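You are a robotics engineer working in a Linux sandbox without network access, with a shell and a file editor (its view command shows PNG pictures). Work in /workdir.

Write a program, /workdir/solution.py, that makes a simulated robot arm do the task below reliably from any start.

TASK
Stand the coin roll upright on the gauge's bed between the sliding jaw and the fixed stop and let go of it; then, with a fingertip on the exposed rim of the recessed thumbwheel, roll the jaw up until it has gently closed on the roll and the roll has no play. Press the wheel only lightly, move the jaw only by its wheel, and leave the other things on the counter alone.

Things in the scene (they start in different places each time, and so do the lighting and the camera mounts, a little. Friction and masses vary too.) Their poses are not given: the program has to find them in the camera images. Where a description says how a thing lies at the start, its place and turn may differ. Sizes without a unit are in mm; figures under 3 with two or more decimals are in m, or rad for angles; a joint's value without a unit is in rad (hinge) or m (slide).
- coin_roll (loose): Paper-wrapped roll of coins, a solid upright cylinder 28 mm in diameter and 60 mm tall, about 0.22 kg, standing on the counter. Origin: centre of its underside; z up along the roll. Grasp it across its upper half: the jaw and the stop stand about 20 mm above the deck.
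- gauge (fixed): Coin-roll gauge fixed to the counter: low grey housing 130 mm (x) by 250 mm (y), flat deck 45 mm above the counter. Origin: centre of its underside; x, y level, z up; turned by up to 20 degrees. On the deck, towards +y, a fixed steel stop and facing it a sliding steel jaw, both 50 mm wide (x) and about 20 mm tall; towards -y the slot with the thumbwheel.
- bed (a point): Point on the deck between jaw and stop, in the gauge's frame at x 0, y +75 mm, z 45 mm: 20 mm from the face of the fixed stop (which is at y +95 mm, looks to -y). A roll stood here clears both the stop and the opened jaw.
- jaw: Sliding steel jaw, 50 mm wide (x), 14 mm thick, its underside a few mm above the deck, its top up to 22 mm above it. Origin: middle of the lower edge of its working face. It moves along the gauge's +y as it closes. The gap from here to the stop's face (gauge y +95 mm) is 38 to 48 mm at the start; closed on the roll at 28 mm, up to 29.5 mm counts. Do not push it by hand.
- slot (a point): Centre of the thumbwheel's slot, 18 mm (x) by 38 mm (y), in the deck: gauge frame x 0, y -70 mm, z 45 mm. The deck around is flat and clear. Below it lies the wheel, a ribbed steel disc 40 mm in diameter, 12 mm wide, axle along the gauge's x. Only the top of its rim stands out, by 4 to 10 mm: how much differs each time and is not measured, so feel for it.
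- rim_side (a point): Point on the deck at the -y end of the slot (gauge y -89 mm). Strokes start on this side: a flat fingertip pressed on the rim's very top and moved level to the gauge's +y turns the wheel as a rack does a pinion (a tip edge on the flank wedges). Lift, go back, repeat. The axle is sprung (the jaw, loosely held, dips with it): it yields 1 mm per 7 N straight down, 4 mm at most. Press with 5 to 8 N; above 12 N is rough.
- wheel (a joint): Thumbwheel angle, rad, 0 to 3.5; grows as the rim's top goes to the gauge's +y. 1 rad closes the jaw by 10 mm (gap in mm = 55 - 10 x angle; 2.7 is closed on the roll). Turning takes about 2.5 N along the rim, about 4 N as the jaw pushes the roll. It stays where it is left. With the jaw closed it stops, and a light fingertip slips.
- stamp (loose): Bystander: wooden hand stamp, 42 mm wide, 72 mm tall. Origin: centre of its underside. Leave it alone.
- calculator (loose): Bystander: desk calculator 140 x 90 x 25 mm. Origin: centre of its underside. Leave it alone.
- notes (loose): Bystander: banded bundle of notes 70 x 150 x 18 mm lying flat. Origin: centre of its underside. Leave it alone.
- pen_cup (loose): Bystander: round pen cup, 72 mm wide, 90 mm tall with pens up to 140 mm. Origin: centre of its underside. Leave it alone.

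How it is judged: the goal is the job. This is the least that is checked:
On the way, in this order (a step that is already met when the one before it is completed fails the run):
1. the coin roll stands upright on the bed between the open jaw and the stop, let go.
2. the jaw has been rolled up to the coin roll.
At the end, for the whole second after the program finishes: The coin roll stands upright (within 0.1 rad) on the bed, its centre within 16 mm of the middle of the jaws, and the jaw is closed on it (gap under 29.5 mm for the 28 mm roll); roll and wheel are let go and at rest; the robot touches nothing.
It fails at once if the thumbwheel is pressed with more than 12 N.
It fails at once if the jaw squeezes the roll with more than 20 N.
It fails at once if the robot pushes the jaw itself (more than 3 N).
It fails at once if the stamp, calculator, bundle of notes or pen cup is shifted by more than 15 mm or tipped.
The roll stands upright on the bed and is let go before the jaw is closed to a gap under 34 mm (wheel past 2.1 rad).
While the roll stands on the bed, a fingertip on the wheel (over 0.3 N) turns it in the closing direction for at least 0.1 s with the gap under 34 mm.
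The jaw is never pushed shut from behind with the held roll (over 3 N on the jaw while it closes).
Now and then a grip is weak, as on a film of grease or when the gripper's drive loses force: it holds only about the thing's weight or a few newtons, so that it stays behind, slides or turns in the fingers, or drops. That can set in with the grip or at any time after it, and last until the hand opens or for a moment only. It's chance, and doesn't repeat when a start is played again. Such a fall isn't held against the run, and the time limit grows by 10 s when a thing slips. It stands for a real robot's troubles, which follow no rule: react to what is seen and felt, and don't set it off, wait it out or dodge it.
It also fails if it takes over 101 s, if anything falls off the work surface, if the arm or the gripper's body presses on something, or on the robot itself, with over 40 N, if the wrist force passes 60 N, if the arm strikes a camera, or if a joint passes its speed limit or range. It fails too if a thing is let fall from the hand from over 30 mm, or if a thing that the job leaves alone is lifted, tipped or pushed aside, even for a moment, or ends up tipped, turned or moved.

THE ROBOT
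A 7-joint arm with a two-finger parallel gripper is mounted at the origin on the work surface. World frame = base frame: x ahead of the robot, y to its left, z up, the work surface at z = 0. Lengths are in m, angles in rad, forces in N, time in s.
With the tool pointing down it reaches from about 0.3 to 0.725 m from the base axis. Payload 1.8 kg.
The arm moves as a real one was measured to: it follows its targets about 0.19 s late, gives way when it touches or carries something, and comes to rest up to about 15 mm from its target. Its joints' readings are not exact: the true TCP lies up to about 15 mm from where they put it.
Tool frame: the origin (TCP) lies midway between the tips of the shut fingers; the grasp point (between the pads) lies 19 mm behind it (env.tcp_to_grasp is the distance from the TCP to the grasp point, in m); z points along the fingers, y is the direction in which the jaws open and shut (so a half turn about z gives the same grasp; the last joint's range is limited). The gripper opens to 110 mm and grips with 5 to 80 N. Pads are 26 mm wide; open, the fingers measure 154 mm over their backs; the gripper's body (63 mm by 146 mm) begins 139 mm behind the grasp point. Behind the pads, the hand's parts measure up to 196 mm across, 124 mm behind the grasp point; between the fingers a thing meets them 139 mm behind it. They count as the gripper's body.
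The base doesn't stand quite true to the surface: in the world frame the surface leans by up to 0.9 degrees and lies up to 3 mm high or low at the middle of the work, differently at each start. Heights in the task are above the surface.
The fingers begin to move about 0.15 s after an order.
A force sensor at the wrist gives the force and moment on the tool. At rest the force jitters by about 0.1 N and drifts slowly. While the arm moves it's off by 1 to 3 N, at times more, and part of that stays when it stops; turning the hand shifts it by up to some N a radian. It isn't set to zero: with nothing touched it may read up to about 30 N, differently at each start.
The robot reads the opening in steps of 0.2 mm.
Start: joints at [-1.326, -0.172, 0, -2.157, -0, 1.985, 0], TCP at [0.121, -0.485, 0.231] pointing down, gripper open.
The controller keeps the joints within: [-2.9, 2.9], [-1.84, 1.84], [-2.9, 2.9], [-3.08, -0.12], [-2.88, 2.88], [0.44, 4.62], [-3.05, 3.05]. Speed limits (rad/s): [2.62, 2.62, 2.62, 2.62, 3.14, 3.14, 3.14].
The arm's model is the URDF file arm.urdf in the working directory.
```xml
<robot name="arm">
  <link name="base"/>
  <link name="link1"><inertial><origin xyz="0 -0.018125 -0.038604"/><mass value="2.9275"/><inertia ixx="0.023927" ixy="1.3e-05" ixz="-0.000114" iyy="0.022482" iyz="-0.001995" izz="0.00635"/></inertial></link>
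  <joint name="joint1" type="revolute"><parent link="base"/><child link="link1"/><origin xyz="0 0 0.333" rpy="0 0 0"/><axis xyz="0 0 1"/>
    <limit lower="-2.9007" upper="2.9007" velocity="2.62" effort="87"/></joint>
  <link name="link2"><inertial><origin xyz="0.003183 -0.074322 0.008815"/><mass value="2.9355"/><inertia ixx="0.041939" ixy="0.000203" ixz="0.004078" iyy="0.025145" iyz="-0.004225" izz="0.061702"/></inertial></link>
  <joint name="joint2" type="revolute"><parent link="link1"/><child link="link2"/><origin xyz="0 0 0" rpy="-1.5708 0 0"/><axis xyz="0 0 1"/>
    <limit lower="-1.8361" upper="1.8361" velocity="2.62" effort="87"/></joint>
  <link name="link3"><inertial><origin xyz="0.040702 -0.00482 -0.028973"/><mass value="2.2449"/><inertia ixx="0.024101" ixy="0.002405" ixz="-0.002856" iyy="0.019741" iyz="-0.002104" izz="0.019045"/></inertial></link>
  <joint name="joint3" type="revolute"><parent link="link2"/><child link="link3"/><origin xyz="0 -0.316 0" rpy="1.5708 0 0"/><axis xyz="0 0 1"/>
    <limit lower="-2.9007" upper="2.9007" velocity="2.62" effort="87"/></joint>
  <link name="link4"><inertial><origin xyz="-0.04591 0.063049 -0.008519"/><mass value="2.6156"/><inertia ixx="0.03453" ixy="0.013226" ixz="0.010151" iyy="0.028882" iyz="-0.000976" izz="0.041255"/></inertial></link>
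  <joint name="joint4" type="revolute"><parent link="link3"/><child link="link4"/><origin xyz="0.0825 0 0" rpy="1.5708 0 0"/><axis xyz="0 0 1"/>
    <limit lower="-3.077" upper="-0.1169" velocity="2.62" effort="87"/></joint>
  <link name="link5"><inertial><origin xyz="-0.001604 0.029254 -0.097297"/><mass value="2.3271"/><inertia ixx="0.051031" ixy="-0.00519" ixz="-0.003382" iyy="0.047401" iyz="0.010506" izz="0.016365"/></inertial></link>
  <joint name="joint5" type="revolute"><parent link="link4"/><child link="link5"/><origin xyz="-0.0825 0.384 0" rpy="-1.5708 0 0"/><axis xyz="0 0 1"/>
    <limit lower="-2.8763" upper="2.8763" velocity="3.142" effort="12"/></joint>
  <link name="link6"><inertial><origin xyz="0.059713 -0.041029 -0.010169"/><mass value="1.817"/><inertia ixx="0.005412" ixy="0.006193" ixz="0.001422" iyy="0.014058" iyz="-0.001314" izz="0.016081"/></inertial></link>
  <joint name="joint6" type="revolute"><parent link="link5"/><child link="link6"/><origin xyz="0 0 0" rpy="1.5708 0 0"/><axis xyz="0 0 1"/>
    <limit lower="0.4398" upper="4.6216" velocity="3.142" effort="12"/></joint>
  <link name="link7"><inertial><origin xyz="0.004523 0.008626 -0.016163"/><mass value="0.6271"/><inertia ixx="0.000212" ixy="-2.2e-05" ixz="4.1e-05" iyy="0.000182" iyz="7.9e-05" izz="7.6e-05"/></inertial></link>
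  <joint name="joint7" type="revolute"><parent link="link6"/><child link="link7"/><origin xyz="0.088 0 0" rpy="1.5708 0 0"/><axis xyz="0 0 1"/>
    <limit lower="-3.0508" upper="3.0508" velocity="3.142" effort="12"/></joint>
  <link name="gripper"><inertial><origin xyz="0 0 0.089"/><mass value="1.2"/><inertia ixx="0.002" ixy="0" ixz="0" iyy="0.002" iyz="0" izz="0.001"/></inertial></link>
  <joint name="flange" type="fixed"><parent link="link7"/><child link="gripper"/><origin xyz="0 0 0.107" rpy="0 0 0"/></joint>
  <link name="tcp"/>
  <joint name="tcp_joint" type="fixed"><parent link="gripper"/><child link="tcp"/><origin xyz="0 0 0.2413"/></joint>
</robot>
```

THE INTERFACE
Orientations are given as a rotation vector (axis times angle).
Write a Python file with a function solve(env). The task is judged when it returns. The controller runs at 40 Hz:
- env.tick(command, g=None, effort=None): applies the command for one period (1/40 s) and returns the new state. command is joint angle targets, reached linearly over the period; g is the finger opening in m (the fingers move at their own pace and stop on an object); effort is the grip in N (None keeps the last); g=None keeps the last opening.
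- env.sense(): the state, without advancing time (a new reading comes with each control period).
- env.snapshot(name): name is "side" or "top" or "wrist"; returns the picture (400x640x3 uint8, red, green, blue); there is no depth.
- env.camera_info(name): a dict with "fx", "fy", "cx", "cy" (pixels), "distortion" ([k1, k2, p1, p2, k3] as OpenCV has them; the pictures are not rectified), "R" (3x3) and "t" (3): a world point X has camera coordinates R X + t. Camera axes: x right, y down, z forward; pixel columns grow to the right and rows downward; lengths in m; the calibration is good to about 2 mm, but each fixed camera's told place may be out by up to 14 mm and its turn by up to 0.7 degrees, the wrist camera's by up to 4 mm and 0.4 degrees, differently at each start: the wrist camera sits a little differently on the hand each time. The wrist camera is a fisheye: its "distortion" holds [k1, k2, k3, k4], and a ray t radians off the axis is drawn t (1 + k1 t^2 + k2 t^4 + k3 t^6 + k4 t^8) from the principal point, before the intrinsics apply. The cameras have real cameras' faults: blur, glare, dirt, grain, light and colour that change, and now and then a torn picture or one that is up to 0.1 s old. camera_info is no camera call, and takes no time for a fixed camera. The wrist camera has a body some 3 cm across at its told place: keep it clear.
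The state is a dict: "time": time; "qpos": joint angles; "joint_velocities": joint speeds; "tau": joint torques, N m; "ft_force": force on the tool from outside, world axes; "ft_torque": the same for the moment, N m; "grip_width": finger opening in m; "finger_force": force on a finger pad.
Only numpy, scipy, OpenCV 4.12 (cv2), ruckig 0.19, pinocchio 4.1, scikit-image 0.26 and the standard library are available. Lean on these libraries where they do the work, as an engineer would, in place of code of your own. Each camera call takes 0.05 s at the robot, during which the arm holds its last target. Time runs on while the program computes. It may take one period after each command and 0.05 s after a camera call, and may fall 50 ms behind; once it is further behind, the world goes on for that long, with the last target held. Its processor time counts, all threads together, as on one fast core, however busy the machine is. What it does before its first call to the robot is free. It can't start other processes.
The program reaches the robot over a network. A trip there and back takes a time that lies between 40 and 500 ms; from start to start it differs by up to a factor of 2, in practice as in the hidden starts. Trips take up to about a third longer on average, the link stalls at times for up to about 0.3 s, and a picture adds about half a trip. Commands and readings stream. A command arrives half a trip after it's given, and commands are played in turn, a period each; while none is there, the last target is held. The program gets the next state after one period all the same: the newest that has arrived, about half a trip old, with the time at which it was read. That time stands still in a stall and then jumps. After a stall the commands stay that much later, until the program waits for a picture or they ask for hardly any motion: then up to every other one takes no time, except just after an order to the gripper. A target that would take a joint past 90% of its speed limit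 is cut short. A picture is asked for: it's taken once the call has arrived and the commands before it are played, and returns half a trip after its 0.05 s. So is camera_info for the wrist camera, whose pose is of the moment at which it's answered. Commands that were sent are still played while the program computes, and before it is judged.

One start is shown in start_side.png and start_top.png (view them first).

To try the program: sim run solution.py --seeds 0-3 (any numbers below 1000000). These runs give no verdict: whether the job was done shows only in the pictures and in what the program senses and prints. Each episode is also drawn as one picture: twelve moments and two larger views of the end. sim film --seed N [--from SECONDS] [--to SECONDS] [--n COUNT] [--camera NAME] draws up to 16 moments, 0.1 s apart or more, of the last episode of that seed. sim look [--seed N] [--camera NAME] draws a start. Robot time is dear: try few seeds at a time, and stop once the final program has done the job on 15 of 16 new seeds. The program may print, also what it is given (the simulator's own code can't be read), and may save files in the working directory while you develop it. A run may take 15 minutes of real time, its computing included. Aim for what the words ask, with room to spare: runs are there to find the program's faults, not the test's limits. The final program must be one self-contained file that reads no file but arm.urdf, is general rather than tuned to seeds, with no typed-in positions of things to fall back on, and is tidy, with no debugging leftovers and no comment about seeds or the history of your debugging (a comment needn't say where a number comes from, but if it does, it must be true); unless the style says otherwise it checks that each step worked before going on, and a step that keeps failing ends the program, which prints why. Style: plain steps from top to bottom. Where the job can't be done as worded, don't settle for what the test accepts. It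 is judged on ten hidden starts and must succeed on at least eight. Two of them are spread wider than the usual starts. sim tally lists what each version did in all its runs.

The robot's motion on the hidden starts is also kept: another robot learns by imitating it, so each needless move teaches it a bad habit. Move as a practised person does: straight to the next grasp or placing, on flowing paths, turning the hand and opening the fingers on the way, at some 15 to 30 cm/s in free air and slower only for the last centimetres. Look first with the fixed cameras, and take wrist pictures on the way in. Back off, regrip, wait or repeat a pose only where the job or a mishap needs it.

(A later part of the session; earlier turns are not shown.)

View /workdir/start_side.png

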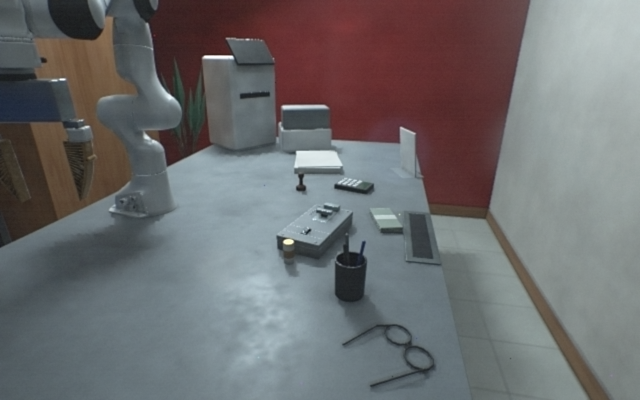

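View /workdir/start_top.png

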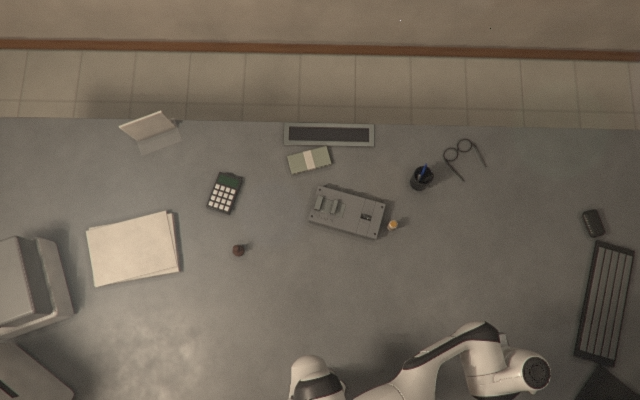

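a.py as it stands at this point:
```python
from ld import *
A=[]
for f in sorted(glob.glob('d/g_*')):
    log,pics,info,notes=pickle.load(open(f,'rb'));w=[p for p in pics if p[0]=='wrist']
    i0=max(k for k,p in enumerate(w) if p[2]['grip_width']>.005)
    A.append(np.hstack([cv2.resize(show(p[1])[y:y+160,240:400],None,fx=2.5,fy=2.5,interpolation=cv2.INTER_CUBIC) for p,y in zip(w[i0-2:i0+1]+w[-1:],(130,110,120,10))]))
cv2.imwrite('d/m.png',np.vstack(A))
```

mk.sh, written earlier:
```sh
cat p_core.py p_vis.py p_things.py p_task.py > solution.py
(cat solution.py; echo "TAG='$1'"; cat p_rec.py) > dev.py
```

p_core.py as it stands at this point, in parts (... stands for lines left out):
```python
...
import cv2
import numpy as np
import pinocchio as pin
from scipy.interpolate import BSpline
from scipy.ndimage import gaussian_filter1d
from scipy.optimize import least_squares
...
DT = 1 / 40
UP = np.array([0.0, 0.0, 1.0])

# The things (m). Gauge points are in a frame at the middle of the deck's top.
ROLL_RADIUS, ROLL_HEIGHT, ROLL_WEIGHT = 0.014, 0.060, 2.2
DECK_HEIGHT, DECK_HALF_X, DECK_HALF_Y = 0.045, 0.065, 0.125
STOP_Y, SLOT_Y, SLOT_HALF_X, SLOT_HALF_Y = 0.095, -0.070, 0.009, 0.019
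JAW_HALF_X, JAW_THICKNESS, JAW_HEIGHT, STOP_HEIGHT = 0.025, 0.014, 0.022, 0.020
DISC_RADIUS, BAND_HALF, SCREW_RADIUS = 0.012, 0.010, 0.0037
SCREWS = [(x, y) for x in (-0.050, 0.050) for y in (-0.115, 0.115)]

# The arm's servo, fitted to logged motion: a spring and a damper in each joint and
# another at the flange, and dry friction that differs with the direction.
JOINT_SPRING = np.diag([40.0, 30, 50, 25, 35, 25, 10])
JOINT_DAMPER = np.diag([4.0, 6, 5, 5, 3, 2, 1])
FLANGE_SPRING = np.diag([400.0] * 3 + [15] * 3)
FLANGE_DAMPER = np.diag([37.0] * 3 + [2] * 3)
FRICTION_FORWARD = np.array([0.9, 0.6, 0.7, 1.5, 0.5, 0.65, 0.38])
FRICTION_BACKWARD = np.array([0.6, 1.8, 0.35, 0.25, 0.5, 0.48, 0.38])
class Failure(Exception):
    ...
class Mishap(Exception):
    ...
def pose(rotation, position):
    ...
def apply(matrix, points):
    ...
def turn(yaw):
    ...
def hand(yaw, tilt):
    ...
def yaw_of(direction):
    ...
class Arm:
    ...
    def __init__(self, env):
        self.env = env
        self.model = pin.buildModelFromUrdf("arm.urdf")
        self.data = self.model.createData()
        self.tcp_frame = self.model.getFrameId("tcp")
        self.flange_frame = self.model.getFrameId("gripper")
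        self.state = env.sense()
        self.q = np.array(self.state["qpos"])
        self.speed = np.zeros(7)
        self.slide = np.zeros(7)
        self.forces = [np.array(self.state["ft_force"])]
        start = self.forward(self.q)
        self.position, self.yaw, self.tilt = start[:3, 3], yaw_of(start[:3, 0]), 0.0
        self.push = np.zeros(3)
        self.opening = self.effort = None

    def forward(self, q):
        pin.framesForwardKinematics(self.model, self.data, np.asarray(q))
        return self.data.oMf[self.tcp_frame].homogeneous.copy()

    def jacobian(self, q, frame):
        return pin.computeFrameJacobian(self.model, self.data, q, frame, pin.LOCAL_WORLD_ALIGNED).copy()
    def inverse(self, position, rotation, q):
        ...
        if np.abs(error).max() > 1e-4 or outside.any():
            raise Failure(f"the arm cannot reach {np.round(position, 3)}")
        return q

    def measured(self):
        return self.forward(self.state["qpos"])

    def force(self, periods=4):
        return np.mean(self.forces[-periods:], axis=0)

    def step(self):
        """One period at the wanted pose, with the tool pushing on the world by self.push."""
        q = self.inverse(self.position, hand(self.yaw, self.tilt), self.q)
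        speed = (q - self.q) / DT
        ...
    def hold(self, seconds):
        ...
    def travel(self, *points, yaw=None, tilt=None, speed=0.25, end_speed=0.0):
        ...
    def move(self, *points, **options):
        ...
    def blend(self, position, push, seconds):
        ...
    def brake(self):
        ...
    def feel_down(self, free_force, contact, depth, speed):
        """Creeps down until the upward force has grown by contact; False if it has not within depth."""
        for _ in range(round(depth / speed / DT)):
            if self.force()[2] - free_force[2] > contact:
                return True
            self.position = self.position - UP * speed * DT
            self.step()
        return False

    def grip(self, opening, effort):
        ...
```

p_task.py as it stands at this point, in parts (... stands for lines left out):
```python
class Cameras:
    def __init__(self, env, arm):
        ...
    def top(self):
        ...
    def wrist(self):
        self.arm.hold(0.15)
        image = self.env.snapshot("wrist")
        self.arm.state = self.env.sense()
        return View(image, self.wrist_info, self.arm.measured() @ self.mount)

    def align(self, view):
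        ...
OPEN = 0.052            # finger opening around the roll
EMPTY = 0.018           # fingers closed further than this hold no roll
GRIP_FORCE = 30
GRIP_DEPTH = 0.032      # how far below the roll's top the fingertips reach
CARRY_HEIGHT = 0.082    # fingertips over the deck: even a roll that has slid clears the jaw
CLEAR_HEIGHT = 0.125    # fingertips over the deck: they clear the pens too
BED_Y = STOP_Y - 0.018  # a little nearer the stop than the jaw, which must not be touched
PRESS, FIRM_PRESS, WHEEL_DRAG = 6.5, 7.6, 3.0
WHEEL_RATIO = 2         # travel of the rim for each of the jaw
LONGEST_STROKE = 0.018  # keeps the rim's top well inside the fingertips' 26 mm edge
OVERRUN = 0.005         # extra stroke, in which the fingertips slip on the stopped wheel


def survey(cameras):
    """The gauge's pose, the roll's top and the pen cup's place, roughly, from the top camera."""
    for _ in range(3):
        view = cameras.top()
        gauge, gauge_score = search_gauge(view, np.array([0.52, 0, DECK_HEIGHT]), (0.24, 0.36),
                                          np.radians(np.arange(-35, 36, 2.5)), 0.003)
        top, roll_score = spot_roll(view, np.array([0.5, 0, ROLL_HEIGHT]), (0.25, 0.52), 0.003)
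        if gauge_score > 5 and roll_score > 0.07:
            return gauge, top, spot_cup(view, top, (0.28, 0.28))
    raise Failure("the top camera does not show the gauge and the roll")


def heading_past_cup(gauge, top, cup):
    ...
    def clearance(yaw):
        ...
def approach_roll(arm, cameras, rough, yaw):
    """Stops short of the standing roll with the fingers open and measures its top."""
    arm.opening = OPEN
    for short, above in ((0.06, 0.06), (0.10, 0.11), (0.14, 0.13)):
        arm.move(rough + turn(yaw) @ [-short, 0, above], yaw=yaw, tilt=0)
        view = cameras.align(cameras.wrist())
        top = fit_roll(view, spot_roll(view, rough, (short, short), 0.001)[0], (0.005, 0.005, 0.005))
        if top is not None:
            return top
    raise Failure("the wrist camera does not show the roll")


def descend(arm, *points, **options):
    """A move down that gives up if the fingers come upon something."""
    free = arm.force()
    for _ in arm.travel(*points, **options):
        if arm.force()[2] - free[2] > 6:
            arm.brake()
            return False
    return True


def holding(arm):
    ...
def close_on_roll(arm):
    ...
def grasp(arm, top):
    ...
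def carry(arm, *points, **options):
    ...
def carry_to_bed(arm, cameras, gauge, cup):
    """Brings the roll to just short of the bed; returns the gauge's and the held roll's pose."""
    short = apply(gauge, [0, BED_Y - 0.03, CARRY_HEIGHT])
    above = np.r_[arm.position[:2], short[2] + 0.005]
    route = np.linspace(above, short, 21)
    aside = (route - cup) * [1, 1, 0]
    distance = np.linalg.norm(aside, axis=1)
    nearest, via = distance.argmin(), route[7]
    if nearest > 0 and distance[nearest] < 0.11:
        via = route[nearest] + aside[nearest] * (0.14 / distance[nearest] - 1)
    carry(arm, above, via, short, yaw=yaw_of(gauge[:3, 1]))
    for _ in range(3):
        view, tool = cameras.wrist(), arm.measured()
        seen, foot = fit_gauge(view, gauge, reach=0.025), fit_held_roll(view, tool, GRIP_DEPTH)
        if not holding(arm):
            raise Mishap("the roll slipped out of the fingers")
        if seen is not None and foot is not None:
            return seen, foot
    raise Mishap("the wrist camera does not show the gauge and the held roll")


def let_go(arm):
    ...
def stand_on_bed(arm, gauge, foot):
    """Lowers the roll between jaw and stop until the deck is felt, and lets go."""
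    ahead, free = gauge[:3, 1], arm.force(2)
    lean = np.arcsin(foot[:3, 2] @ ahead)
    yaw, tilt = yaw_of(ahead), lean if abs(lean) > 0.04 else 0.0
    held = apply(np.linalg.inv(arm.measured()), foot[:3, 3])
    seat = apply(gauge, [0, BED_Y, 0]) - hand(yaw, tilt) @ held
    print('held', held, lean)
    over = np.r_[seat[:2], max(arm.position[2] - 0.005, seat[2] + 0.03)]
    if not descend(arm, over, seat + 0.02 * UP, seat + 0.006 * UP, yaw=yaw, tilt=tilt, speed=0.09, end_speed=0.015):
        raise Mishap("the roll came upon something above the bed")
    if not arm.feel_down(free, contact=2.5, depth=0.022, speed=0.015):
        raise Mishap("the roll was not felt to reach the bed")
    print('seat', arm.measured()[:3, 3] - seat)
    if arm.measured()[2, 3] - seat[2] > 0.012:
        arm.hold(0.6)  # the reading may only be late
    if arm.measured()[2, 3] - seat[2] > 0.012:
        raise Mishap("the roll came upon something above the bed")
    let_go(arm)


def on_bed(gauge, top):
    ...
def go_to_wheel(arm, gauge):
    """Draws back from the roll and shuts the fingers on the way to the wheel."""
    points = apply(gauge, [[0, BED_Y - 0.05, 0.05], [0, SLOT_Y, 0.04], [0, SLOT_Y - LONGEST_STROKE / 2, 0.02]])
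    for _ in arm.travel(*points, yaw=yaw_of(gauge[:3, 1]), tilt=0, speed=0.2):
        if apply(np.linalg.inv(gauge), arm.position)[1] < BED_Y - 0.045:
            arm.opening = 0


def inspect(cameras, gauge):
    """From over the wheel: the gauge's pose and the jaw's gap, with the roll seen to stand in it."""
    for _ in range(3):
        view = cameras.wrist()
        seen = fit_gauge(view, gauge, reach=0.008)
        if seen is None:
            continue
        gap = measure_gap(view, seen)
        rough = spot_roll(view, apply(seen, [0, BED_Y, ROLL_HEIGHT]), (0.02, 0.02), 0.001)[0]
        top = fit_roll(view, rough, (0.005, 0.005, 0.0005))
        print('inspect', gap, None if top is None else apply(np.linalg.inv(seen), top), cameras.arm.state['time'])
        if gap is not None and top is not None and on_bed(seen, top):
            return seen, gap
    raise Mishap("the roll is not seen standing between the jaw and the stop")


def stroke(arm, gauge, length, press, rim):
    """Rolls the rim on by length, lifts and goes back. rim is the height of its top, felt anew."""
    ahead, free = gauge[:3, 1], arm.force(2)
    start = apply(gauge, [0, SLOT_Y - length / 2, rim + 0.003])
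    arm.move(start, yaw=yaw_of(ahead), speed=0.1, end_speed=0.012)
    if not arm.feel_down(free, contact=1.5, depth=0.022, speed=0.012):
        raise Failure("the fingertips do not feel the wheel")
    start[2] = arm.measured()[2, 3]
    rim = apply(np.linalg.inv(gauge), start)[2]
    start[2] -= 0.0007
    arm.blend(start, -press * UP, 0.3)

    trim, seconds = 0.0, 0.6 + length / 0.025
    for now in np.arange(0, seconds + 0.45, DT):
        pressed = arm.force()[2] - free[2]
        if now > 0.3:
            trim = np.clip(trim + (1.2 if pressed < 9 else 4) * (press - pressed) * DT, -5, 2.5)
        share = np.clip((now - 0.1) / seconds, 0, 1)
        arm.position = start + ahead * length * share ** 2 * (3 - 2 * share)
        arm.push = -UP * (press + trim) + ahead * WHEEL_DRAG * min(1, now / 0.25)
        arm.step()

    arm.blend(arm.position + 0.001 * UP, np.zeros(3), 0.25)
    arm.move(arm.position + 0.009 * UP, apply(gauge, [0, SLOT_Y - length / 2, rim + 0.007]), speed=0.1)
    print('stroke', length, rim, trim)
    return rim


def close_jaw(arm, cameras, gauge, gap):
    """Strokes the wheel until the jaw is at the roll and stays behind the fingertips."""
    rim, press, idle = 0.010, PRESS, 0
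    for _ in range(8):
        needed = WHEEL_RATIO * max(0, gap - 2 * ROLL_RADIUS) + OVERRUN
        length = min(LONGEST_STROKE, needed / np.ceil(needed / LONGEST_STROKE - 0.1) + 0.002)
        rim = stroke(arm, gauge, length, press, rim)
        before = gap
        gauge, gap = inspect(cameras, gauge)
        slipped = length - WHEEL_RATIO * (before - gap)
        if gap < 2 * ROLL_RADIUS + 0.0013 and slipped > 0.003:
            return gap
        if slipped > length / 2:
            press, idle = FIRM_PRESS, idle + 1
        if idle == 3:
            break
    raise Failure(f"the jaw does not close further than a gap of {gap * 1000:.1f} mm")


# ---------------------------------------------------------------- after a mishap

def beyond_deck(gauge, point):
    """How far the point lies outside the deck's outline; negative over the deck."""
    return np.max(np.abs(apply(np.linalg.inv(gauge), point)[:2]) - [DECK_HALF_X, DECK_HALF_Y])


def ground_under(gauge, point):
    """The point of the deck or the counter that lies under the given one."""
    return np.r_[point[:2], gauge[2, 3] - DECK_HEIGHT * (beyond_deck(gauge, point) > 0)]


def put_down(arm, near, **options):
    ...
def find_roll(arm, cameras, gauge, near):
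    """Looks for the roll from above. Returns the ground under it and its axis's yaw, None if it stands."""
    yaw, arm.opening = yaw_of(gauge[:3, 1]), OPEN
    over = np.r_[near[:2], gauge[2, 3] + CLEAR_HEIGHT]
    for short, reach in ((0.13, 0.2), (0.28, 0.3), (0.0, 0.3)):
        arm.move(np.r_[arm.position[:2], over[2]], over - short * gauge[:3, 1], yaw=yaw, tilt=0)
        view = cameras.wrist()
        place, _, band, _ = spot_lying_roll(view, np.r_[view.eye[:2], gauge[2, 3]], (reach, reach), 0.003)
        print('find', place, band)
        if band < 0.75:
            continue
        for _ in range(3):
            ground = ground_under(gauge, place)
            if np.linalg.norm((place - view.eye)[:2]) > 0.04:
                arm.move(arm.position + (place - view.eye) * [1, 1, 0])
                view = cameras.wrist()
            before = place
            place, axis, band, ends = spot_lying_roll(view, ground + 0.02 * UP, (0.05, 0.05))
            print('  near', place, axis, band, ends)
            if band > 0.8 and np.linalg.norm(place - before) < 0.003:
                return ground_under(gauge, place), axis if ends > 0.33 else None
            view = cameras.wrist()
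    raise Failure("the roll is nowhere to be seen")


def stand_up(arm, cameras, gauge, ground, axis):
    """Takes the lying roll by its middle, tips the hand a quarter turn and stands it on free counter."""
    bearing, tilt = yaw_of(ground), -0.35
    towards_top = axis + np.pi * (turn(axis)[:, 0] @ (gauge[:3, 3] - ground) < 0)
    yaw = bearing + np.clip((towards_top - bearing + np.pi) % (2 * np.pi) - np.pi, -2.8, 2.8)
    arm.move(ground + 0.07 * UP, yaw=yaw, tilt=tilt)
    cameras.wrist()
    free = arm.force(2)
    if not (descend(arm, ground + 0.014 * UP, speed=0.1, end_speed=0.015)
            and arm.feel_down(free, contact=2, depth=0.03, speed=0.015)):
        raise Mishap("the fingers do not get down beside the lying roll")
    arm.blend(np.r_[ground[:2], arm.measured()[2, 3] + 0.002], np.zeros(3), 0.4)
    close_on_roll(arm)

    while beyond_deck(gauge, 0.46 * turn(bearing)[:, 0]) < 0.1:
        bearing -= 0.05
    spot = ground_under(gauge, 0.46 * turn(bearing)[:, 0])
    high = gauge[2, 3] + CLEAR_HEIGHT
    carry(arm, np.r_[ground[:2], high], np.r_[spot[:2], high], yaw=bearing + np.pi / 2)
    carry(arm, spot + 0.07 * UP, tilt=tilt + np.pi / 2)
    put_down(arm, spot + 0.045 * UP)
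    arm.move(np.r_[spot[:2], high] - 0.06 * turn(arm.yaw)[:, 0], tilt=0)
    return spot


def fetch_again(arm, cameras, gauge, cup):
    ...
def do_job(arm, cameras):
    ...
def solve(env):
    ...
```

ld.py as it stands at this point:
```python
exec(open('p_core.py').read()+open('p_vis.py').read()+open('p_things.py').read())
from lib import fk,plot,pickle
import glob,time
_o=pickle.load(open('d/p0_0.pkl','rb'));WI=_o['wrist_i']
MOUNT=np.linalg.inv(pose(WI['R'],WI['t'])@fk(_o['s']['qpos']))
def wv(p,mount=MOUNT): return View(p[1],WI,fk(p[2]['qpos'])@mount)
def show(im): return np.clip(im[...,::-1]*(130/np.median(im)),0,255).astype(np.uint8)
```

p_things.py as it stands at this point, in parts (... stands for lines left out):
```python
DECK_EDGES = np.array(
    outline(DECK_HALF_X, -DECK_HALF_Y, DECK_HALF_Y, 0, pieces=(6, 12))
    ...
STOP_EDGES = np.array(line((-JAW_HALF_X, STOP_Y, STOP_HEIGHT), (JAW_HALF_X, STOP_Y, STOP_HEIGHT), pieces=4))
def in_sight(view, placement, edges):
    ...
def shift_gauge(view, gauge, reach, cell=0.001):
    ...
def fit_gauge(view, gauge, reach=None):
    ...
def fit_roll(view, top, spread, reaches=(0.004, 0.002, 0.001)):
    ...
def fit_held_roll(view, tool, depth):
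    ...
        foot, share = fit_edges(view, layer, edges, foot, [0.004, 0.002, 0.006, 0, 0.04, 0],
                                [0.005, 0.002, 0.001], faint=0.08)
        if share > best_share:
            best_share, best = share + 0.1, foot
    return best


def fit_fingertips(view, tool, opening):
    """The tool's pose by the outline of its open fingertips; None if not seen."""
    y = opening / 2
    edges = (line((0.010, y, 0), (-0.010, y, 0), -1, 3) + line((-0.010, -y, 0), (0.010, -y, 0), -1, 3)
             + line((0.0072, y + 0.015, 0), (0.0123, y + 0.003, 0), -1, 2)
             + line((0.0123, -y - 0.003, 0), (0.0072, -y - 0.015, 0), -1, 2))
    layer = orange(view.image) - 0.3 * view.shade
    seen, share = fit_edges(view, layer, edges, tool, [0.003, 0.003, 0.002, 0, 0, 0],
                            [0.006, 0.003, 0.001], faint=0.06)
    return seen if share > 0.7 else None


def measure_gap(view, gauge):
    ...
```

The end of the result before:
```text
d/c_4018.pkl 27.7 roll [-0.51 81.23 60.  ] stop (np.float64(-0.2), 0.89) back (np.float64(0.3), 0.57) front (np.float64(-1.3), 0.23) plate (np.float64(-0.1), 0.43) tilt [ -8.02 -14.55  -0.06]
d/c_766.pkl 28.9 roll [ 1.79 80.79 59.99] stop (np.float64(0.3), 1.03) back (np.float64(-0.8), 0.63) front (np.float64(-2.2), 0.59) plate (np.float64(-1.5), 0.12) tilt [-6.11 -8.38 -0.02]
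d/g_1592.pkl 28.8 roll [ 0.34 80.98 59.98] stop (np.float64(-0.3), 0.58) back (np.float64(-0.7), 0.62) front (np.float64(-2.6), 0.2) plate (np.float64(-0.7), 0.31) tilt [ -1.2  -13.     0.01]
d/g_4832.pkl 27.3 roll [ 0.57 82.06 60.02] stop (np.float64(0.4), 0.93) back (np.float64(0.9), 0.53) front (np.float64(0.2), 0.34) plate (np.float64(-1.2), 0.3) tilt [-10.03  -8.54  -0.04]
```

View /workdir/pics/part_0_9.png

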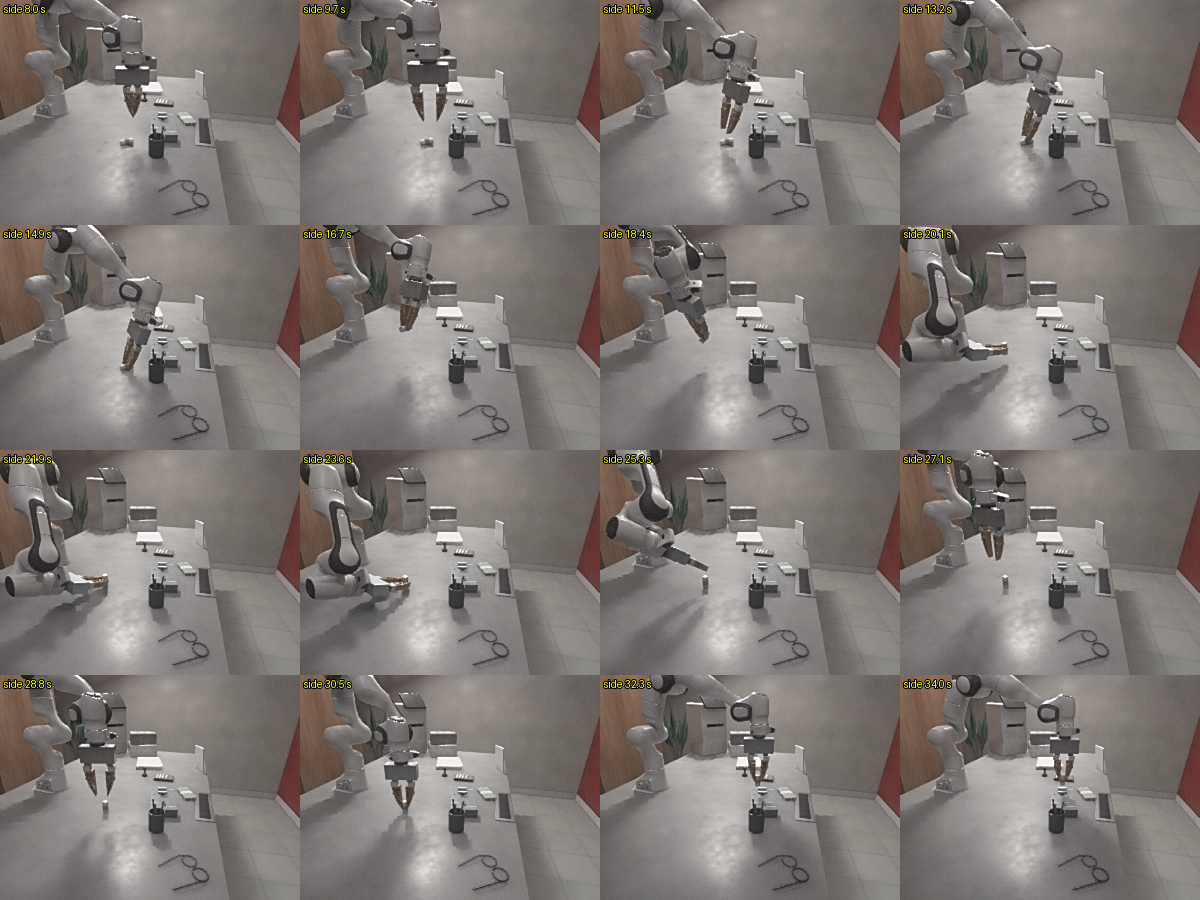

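```bash
cd /workdir; python3 - <<'E'
s=open('p_core.py').read()
s=s.replace('''        self.state = env.sense()
        self.q = np.array(self.state["qpos"])''','''        self.read()
        self.q = np.array(self.state["qpos"])''').replace('''        self.forces = [np.array(self.state["ft_force"])]
''','')
s=s.replace('''    def forward(self''','''    def read(self):
        """Takes a fresh reading after a pause and forgets the forces from before it."""
        self.state = self.env.sense()
        self.forces = [np.array(self.state["ft_force"])]

    def forward(self''')
s=s.replace('''    def force(self, periods=4):
        return np.mean(self.forces[-periods:], axis=0)''','''    def force(self):
        return np.mean(self.forces[-4:], axis=0)''')
s=s.replace('''        """Creeps down until the upward force has grown by contact; False if it has not within depth."""
        for _ in range(round(depth / speed / DT)):
            if self.force()[2] - free_force[2] > contact:
                return True''','''        """Creeps down until a force of contact holds the tool up; False if none does within depth."""
        for _ in range(round(depth / speed / DT)):
            felt = self.force()[2] - free_force[2]
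            sinking = -self.jacobian(self.q, self.tcp_frame)[2] @ self.state["joint_velocities"]
            if felt > (contact if sinking < speed / 2 else contact + 2):
                return True''')
s=s.replace("0.025, 0.014, 0.022, 0.020","0.025, 0.014, 0.021, 0.020")
open('p_core.py','w').write(s)
s=open('p_task.py').read()
def swap(a,b,new):
    global s
    i=s.index(a);j=s.index(b,i);s=s[:i]+new+s[j:]
s=s.replace("self.arm.state = self.env.sense()","self.arm.read()").replace("arm.force(2)","arm.force()")
s=s.replace("PRESS, FIRM_PRESS, WHEEL_DRAG = 6.5, 7.6, 3.0","PRESS, FIRM_PRESS = 6.5, 7.5\nLEAST_DRAG, MOST_DRAG = 2.4, 4.5  # push along the rim that is fed forward")
s=s.replace("LONGEST_STROKE = 0.018","LONGEST_STROKE = 0.017")
s=s.replace('raise Failure("the wrist camera does not show the roll")','raise Mishap("the wrist camera does not show the roll")')
swap("def inspect","# ---------------------------------------------------------------- after",'''def inspect(cameras, gauge):
    """From over the wheel: the gauge's pose, the jaw's gap and the play between roll and stop."""
    for _ in range(3):
        view = cameras.wrist()
        seen = fit_gauge(view, gauge, reach=0.008)
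        if seen is None:
            continue
        gap = measure_gap(view, seen)
        rough, sc = spot_roll(view, apply(seen, [0, BED_Y, ROLL_HEIGHT]), (0.02, 0.02), 0.001)
        top = fit_roll(view, rough, (0.005, 0.005, 0.0005))
        print('inspect', gap, None if top is None else apply(np.linalg.inv(seen), top).round(4), sc, cameras.arm.state['time'])
        if gap is not None and top is not None and on_bed(seen, top):
            return seen, gap, STOP_Y - ROLL_RADIUS - apply(np.linalg.inv(seen), top)[1]
    raise Mishap("the roll is not seen standing between the jaw and the stop")


def stroke(arm, gauge, length, press, rim):
    """Feels for the rim, expected at the given height, rolls it on by length, lifts and goes back.

    Returns the rim's height, how far the fingertips went and how hard it resisted in the end.
    """
    ahead, free = gauge[:3, 1], arm.force()
    start = apply(gauge, [0, SLOT_Y - length / 2, rim + 0.003])
    arm.move(start, yaw=yaw_of(ahead), speed=0.1, end_speed=0.012)
    if not arm.feel_down(free, contact=1.5, depth=0.022, speed=0.012):
        raise Failure("the fingertips do not feel the wheel")
    touched = arm.measured()[:3, 3]
    rim = apply(np.linalg.inv(gauge), touched)[2]
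    start[2] = touched[2] - 0.0007
    arm.blend(start, -press * UP, 0.3)

    trim, drag, seconds = 0.0, LEAST_DRAG, 0.6 + length / 0.025
    for now in np.arange(0, seconds + 0.6, DT):
        pressed, resisted = np.array([UP, -ahead]) @ (arm.force() - free)
        if now > 0.3:
            trim = np.clip(trim + (1.2 if pressed < 8.5 else 4) * (press - pressed) * DT, -5, 2.5)
        drag += 0.1 * (np.clip(resisted - 0.3, LEAST_DRAG, MOST_DRAG) - drag)
        share = np.clip((now - 0.1) / seconds, 0, 1)
        arm.position = start + ahead * length * share ** 2 * (3 - 2 * share)
        arm.push = -UP * (press + trim) + ahead * drag * min(1, now / 0.25)
        arm.step()
    went = (arm.measured()[:3, 3] - touched) @ ahead

    arm.blend(arm.position + 0.001 * UP, np.zeros(3), 0.25)
    arm.move(arm.position + 0.009 * UP, apply(gauge, [0, SLOT_Y - length / 2, rim + 0.007]), speed=0.1)
    print('stroke', np.round([length * 1e3, went * 1e3, rim * 1e3, trim, pressed, resisted], 1))
    return rim, went, resisted


def close_jaw(arm, cameras, gauge, gap):
    """Strokes the wheel until the roll is seen to have no play and the wheel is felt to stop."""
    rim, press, idle = 0.011, PRESS, 0
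    for _ in range(8):
        needed = WHEEL_RATIO * max(0, gap - 2 * ROLL_RADIUS) + OVERRUN
        length = min(LONGEST_STROKE, needed / np.ceil(needed / LONGEST_STROKE - 0.15) + 0.003)
        rim, went, resisted = stroke(arm, gauge, length, press, rim)
        before = gap
        gauge, gap, play = inspect(cameras, gauge)
        turned = WHEEL_RATIO * (before - gap)
        stopped = went - turned > 0.003 or (length - went > 0.002 and resisted > 5)
        if stopped and gap < 2 * ROLL_RADIUS + 0.0014 and play < 0.0014:
            return gap
        if turned < length / 2:
            press, idle = FIRM_PRESS, idle + 1
        if idle == 3:
            break
    raise Failure(f"the jaw does not close further than a gap of {gap * 1000:.1f} mm")


''')
swap("        for _ in range(3):\n            ground = ground_under",'    raise Failure("the roll is nowhere','''        for _ in range(4):  # from straight above, until it is seen twice in the same place
            if np.linalg.norm((place - view.eye)[:2]) > 0.04:
                arm.move(arm.position + (place - view.eye) * [1, 1, 0])
            view, before = cameras.wrist(), place
            place, axis, band, ends = spot_lying_roll(view, ground_under(gauge, place) + 0.02 * UP, (0.05, 0.05))
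            print('  near', place, axis, band, ends)
            if band > 0.8 and np.linalg.norm((place - before)[:2]) < 0.005:
                return ground_under(gauge, place), axis if ends > 0.33 else None
''')
open('p_task.py','w').write(s)
E
sh mk.sh h; (cat p_drop.py; echo "DROP=lambda k:36") >> dev.py; sed -i 's/(gauge\[:3, 3\] - ground) < 0)/(gauge[:3, 3] - ground) > 0)/' dev.py; sim run dev.py --seeds 7;  cat > a.py <<'E'
from ld import *
for f in sorted(glob.glob('d/h_*')):
    log,pics,info,notes=pickle.load(open(f,'rb'));w=[p for p in pics if p[0]=='wrist']
    cv2.imwrite('d/m.png',np.hstack([cv2.resize(show(p[1])[120:280,240:400],None,fx=2.,fy=2.,interpolation=cv2.INTER_CUBIC) for p in w[1:7]]))
E
python3 a.py
```

View /workdir/d/m.png

```text
seed 7: ran (39.63 s, 0.46 s of it while the program computed)
  peaks (forces smoothed over 0.04 s; joint_speed as a share of its limit): {'wrist_N': 4.88, 'joint_speed': 0.52}
  printed:
    log 1592
    top [ 0.42141932 -0.35994511  0.0513002 ] cup [0.276     0.012     0.0086998] 1.3962634015954636
    drop at 36
    mishap: the roll slipped out of the fingers
    mishap: the roll slipped out of the fingers
    find [ 0.50713583 -0.23570898  0.045     ] 0.92177653
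      near [ 0.50663583 -0.23470898  0.02      ] 0.8726646259971648 0.92965466 0.57562834
    mishap: the wrist camera does not show the roll
    find [ 0.41359659 -0.23939801  0.045     ] 0.50656986
    find [ 0.55457214 -0.43270806  0.045     ] 0.5040396
    find [ 0.41644199 -0.20400086  0.045     ] 0.5204227
    stopped: the roll is nowhere to be seen
seed 7 drawn, picture: /workdir/pics/film_17_7.png
1 run
```

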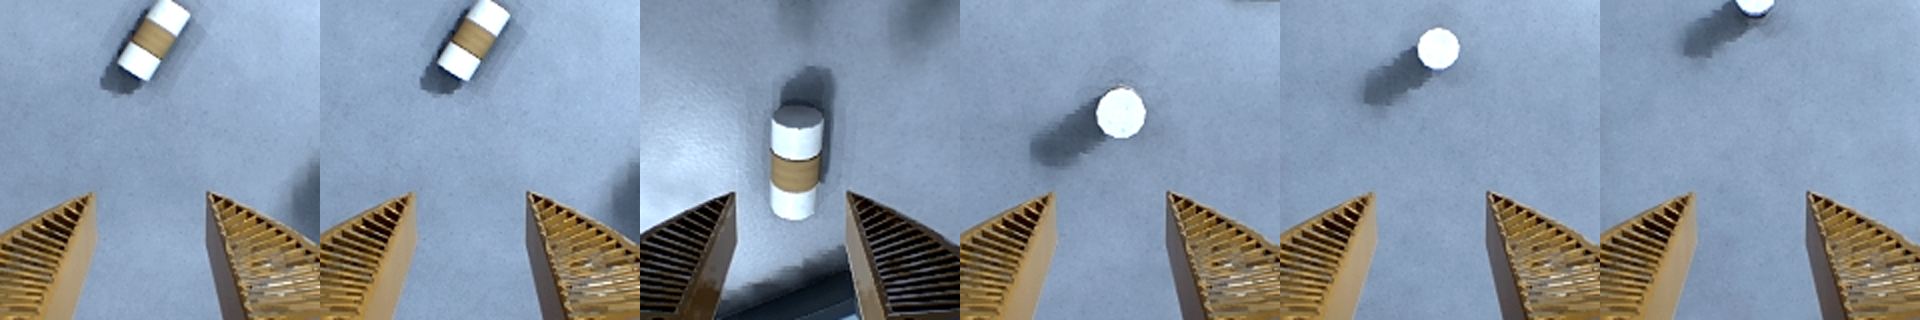

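```bash
cd /workdir; python3 - <<'E'
s=open('p_things.py').read()
s=s.replace('''def fit_fingertips(''','''def brass_ahead(view, middle, yaw):
    """How orange the lying roll's end towards yaw is against its band: only its top is brass."""
    strip = middle + grid(np.arange(-0.005, 0.046, 0.001), np.linspace(-0.004, 0.004, 5), 0) @ turn(yaw).T
    tint = gaussian_filter1d(view.sample(orange(view.image), strip).mean(axis=1), 1.5)
    return tint[27:].max() / max(tint[:10].max(), 0.1)


def fit_fingertips(''')
open('p_things.py','w').write(s)
s=open('p_task.py').read()
i=s.index("    bearing, tilt = yaw_of(ground), -0.35");j=s.index("    if not (descend(arm, ground")
s=s[:i]+'''    bearing, tilt = yaw_of(ground), -0.35
    axis += np.pi * (turn(axis)[:, 0] @ (gauge[:3, 3] - ground) < 0)  # it mostly falls the way it was carried
    for towards_top in (axis, axis + np.pi):
        yaw = bearing + np.clip((towards_top - bearing + np.pi) % (2 * np.pi) - np.pi, -2.8, 2.8)
        arm.move(np.r_[ground[:2], max(arm.position[2], ground[2] + 0.11)], ground + 0.07 * UP, yaw=yaw, tilt=tilt)
        view = cameras.wrist()
        middle, _, band, _ = spot_lying_roll(view, ground + 0.02 * UP, (0.02, 0.02))
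        print('brass', band, brass_ahead(view, middle, towards_top), middle - ground)
        if band > 0.75 and brass_ahead(view, middle, towards_top) > 0.3:
            break
        arm.move(np.r_[ground[:2], gauge[2, 3] + CLEAR_HEIGHT], tilt=0)
    else:
        raise Mishap("neither end of the lying roll shows its brass top")
    ground, free = np.r_[middle[:2], ground[2]], arm.force()
'''+s[j:]
s=s.replace('''        arm.move(np.r_[ground[:2], max(arm.position[2], ground[2] + 0.11)], ground + 0.07 * UP, yaw=yaw, tilt=tilt)
''','''        arm.move(np.r_[ground[:2], arm.position[2]], ground + 0.07 * UP, yaw=yaw, tilt=tilt)
''')
open('p_task.py','w').write(s)
E
cat > a.py <<'E'
from ld import *
for f in sorted(glob.glob('d/[gh]_*')):
    log,pics,info,notes=pickle.load(open(f,'rb'));w=[p for p in pics if p[0]=='wrist']
    for p in w:
        T=fk(p[2]['qpos'])
        if T[2,2]>-.97:
            v=wv(p);m,ax,b,e=spot_lying_roll(v,T[:3,3]-UP*.05,(.02,.02));print(f,m-T[:3,3],b,e,brass_ahead(v,m,yaw_of(T[:3,0])))
E
python3 a.py; sh mk.sh i; sim run dev.py --seeds 112,114,119,140
```

```text
d/g_1592.pkl [ 0.0085  0.007  -0.05  ] 0.35152194 0.15740055 1.3725206
d/g_4832.pkl [ 0.019  0.019 -0.05 ] 0.2218417 0.201267 0.018891748
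d/h_1592.pkl [-0.0125 -0.0005 -0.05  ] 0.141456 0.09139692 -0.22911301
seed 112: stopped at 14.64 s: the program stopped with an error, or used up its computing time (14.64 s, 0.34 s of it while the program computed)
  peaks (forces smoothed over 0.04 s; joint_speed as a share of its limit): {'wrist_N': 3.79, 'joint_speed': 0.38}
  printed:
    Traceback (most recent call last):
      File "/workdir/dev.py", line 877, in solve
        try:_solve(e)
            ~~~~~~^^^
      File "/workdir/dev.py", line 855, in solve
        do_job(arm, Cameras(env, arm))
        ~~~~~~^^^^^^^^^^^^^^^^^^^^^^^^
      File "/workdir/dev.py", line 840, in do_job
        gauge, gap = inspect(cameras, gauge)
        ^^^^^^^^^^
    ValueError: too many values to unpack (expected 2)
    log 10619
    top [ 0.57003621 -0.41582497  0.05517381] cup [0.092      0.096      0.00482619] 1.2217304763960306
    held [ 0.00381484 -0.00030373  0.01999458] 0.018081281756088828
    seat [ 0.00044077 -0.00013409  0.00049599]
    inspect 0.044099999999999716 [0.0006 0.0758 0.0597] 0.38253647 14.575
seed 114: ran (24.51 s, 0.67 s of it while the program computed)
  peaks (forces smoothed over 0.04 s; joint_speed as a share of its limit): {'wrist_N': 26.6, 'joint_speed': 0.49}
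  printed:
    log 1546
    top [ 0.45047978 -0.45708772  0.05923335] cup [0.228      0.1        0.00076665] 1.7016960206944713
    mishap: the roll slipped out of the fingers
    find [ 0.44448627 -0.46031475  0.045     ] 0.94573176
      near [ 0.44698627 -0.45781475  0.02      ] 2.792526803190927 0.9357715 0.09887769
    held [ 4.14249240e-04 -8.76694569e-05  2.45406582e-02] 0.020233924303952946
    seat [ 2.46665489e-05 -8.76074407e-04  6.58429888e-05]
    inspect 0.038099999999999544 None 0.2732668 20.6333
    inspect 0.038099999999999544 None 0.2763954 21.1833
    inspect 0.038099999999999544 None 0.27504188 21.75
    mishap: the roll is not seen standing between the jaw and the stop
    stopped: the arm cannot reach [ 0.707 -0.336  0.171]
seed 119: stopped at 14.18 s: the program stopped with an error, or used up its computing time (14.18 s, 0.3 s of it while the program computed)
  peaks (forces smoothed over 0.04 s; joint_speed as a share of its limit): {'wrist_N': 4.02, 'joint_speed': 0.44}
  printed:
    Traceback (most recent call last):
      File "/workdir/dev.py", line 877, in solve
        try:_solve(e)
            ~~~~~~^^^
      File "/workdir/dev.py", line 855, in solve
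        do_job(arm, Cameras(env, arm))
        ~~~~~~^^^^^^^^^^^^^^^^^^^^^^^^
      File "/workdir/dev.py", line 840, in do_job
        gauge, gap = inspect(cameras, gauge)
        ^^^^^^^^^^
    ValueError: too many values to unpack (expected 2)
    log 3702
    top [ 0.64545508 -0.24161596  0.05952403] cup [ 0.036      -0.092       0.00047597] -1.134464013796314
    held [-1.98169202e-03 -4.67550506e-05  2.50401065e-02] -0.023918115351702227
    seat [ 0.00051318 -0.0008051   0.00133102]
    inspect 0.04169999999999965 [0.0001 0.0756 0.0598] 0.20353124 14.075
seed 140: stopped at 13.37 s: the program stopped with an error, or used up its computing time (13.37 s, 0.32 s of it while the program computed)
  peaks (forces smoothed over 0.04 s; joint_speed as a share of its limit): {'wrist_N': 3.43, 'joint_speed': 0.28}
  printed:
    Traceback (most recent call last):
      File "/workdir/dev.py", line 877, in solve
        try:_solve(e)
            ~~~~~~^^^
      File "/workdir/dev.py", line 855, in solve
        do_job(arm, Cameras(env, arm))
        ~~~~~~^^^^^^^^^^^^^^^^^^^^^^^^
      File "/workdir/dev.py", line 840, in do_job
        gauge, gap = inspect(cameras, gauge)
        ^^^^^^^^^^
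    ValueError: too many values to unpack (expected 2)
    log 5555
    top [ 0.59270283 -0.31643147  0.05402171] cup [ 0.088      -0.004       0.00597829] 0.0
    held [-0.00022573 -0.00013491  0.01910998] -0.01584861311377182
    seat [ 0.00071464 -0.00015765 -0.00256363]
    inspect 0.045799999999999765 [0.001  0.0752 0.0597] 0.28464973 13.2917
seed 112 drawn, picture: /workdir/pics/film_21_112.png
seed 114 drawn, picture: /workdir/pics/film_21_114.png
seed 119 drawn, picture: /workdir/pics/film_21_119.png
seed 140 drawn, picture: /workdir/pics/film_21_140.png
4 run
```

```bash
cd /workdir; cat > full.py <<'E'
from ld import *
import sys
log,pics,info,notes=pickle.load(open(sys.argv[1],'rb'));w=[p for p in pics if p[0]=='wrist']
t=np.array([l[4]['time'] for l in log]);pc=np.array([l[0] for l in log]);pm=np.array([fk(l[4]['qpos'])[:3,3] for l in log]);F=np.array([l[4]['ft_force'] for l in log])
plot('d/pl.png',t,[('z',np.c_[pc[:,2],pm[:,2]]*1e3),('xy',(np.c_[pc[:,:2],pm[:,:2]]-np.tile(pc[-1,:2],2))*1e3),('F',F-F[0]),('grip',[[l[4]['grip_width']*1e3,l[4]['finger_force']] for l in log])])
A=[cv2.resize(show(p[1])[:280,220:420],None,fx=1.8,fy=1.8,interpolation=cv2.INTER_CUBIC) for p in w];A+=[A[0]*0]*(-len(A)%5)
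cv2.imwrite('d/m.png',np.vstack([np.hstack(A[i:i+5]) for i in range(0,len(A),5)]))
E
python3 full.py d/i_1546.pkl
```

View /workdir/d/pl.png

View /workdir/d/m.png

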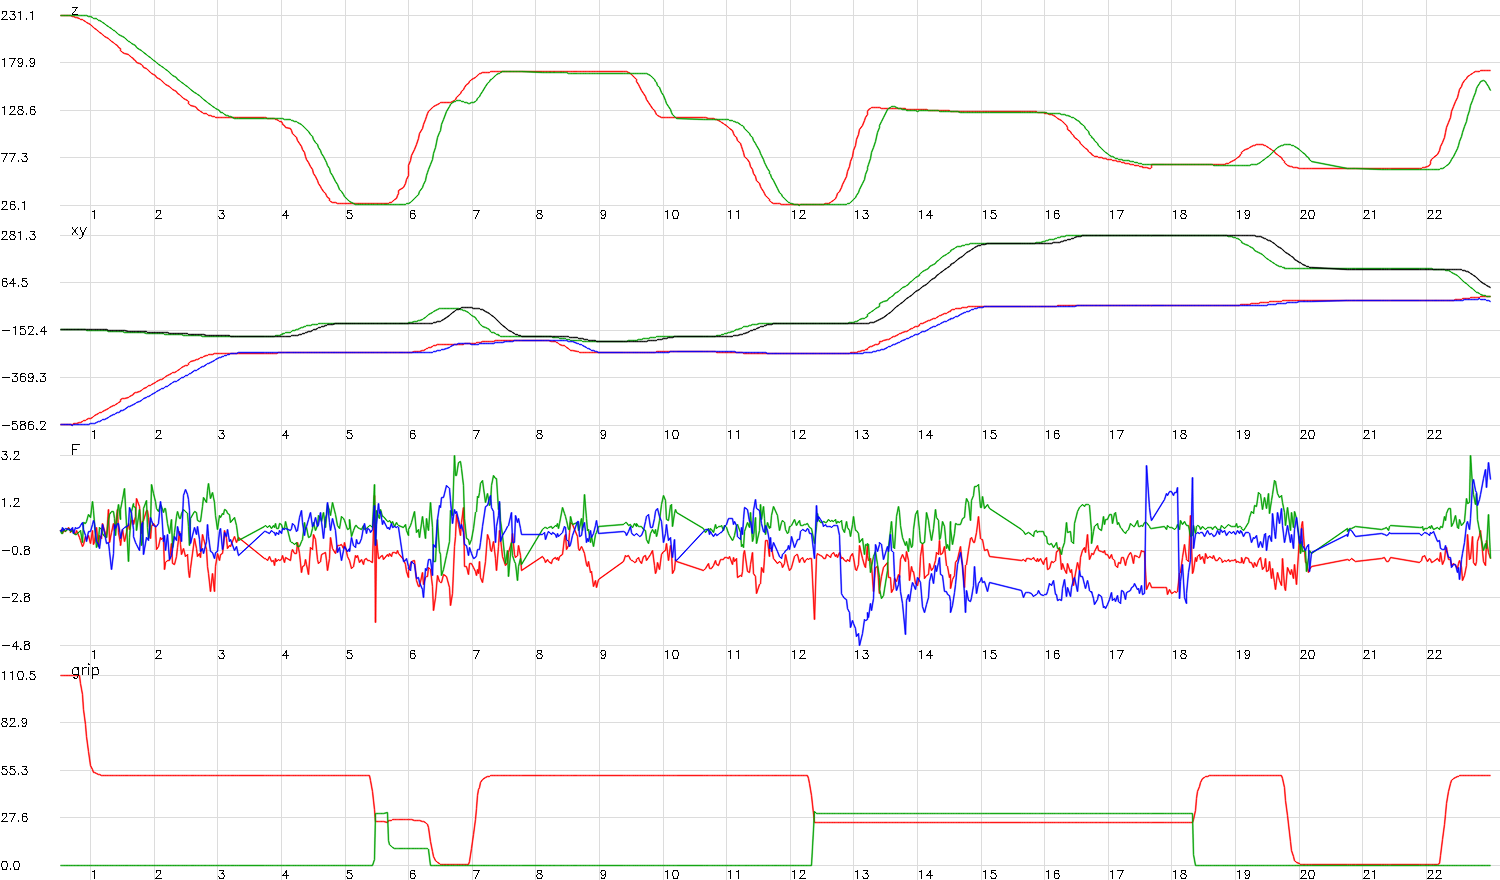

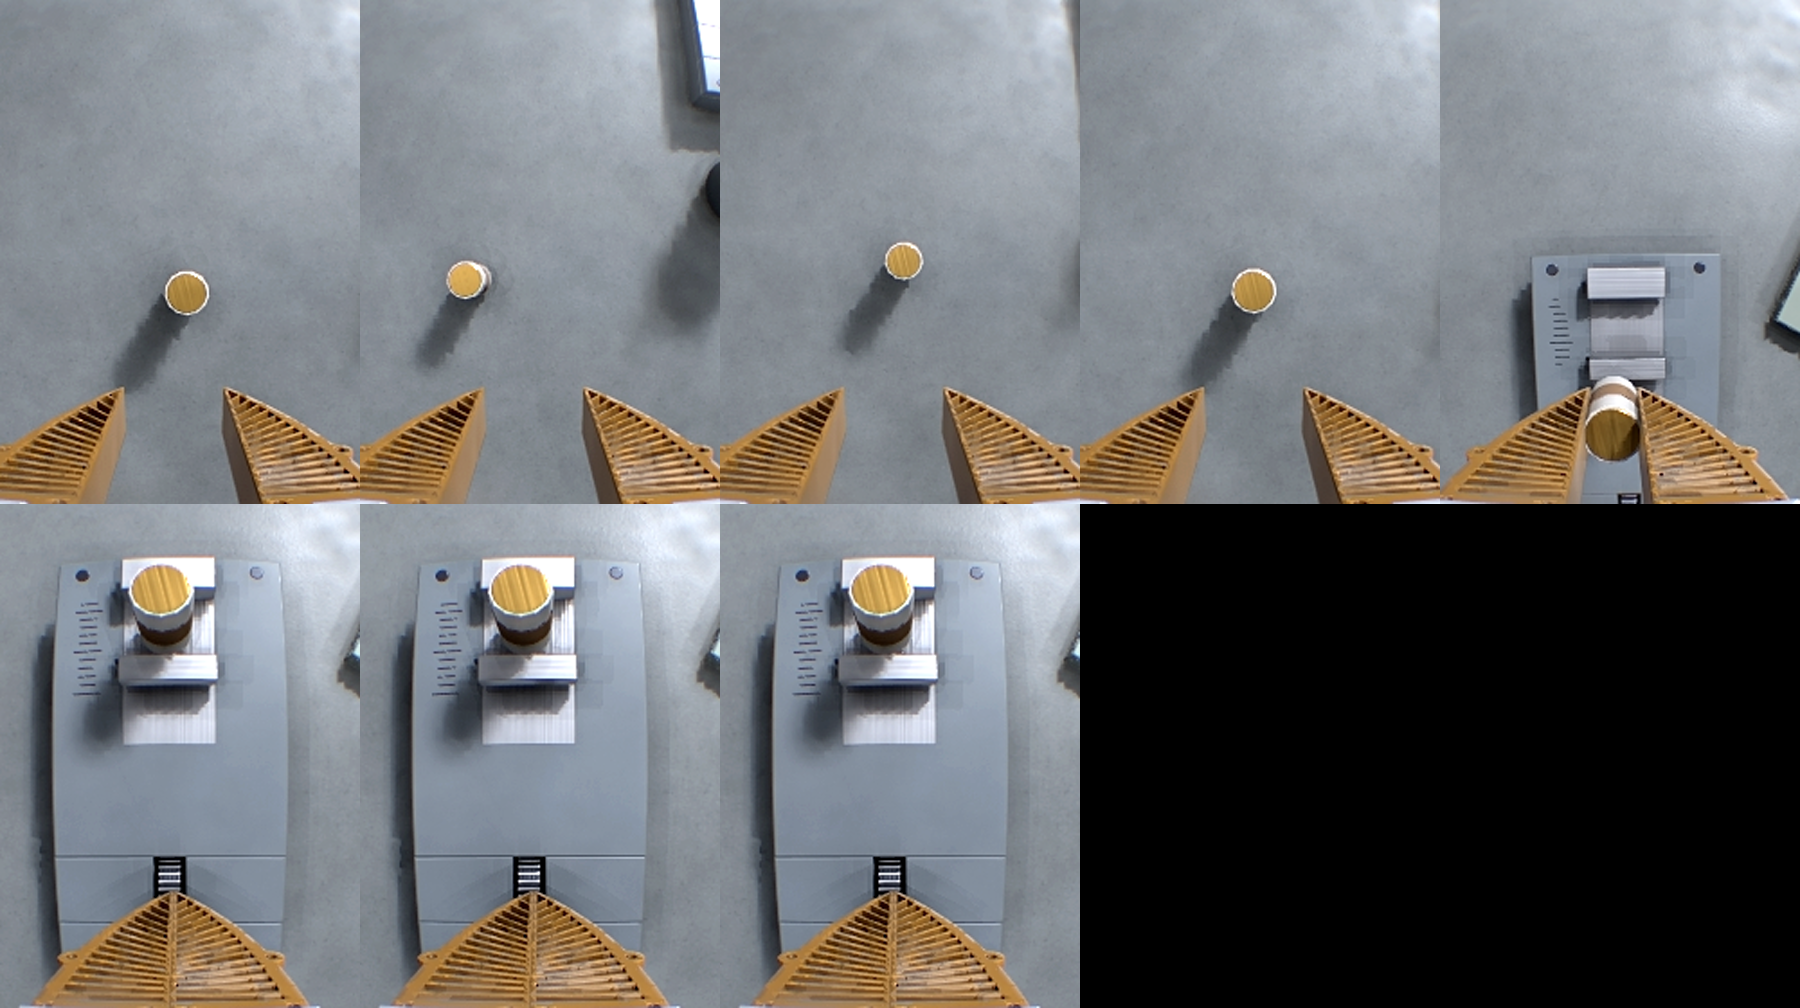

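```bash
cd /workdir; cat > a.py <<'E'
from ld import *
np.set_printoptions(precision=2,suppress=True,linewidth=200)
log,pics,info,notes=pickle.load(open('d/i_1546.pkl','rb'));w=[p for p in pics if p[0]=='wrist']
T=fk(w[0][2]['qpos']);S=fit_fingertips(wv(w[0]),T,w[0][2]['grip_width']);m=np.linalg.inv(S)@T@MOUNT
v=wv(w[-1],m);T=fk(w[-1][2]['qpos']);G=pose(turn(yaw_of(T[:3,0])-np.pi/2),T[:3,3])@pose(np.eye(3),[0,.077,-.02]);G=fit_gauge(v,G,.015);G=fit_gauge(v,G)
r,s=spot_roll(v,apply(G,[0,.077,.06]),(.02,.02),.001);print(apply(np.linalg.inv(G),r)*1e3)
for z in(.0005,.005):
  E=circle(np.zeros(3),.012,1,24);d,s=fit_edges(v,orange(v.image),E,pose(np.eye(3),r),[.005,.005,z,0,0,0],(.004,.002,.001),.1);print(s,apply(np.linalg.inv(G),d[:3,3])*1e3)
  o=np.arange(-.003,.003,.0001);st,_=edge_strength(v,orange(v.image),np.array(E),d,o);print(o[st.argmax(1)]*1e3,st.max(1))
print(pin.log3(G[:3,:3]),G[:3,3])
E
python3 a.py
```

```text
[ 3.56 80.5  60.12]
0.375 [ 3.07 81.41 60.11]
[ 2.5  0.7  1.3  2.9 -2.5 -0.9  0.3  0.4 -0.5 -2.2  2.1  0.7 -1.8  0.9  0.9 -0.  -1.8  0.7 -1.2 -2.5 -1.8  0.7  1.9  1.9] [ 0.02  0.    0.   -0.    0.11  0.2   0.21  0.2   0.17  0.1   0.23  0.39  0.45  0.1   0.1   0.07  0.04  0.04  0.02  0.19  0.54  0.45  0.41  0.26]
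0.375 [ 3.04 82.19 58.66]
[ 2.5  0.6  1.2  2.9 -2.5 -0.9  0.2  0.4 -0.5 -2.2  2.1  0.7 -1.9  0.9  0.8 -0.  -1.9  0.6 -1.4 -2.5 -1.9  0.5  1.9  1.8] [ 0.02  0.    0.   -0.    0.11  0.2   0.21  0.2   0.17  0.1   0.23  0.39  0.44  0.1   0.1   0.07  0.04  0.04  0.01  0.15  0.53  0.44  0.42  0.26]
[-0.03  0.    0.15] [ 0.67 -0.13  0.04]
```

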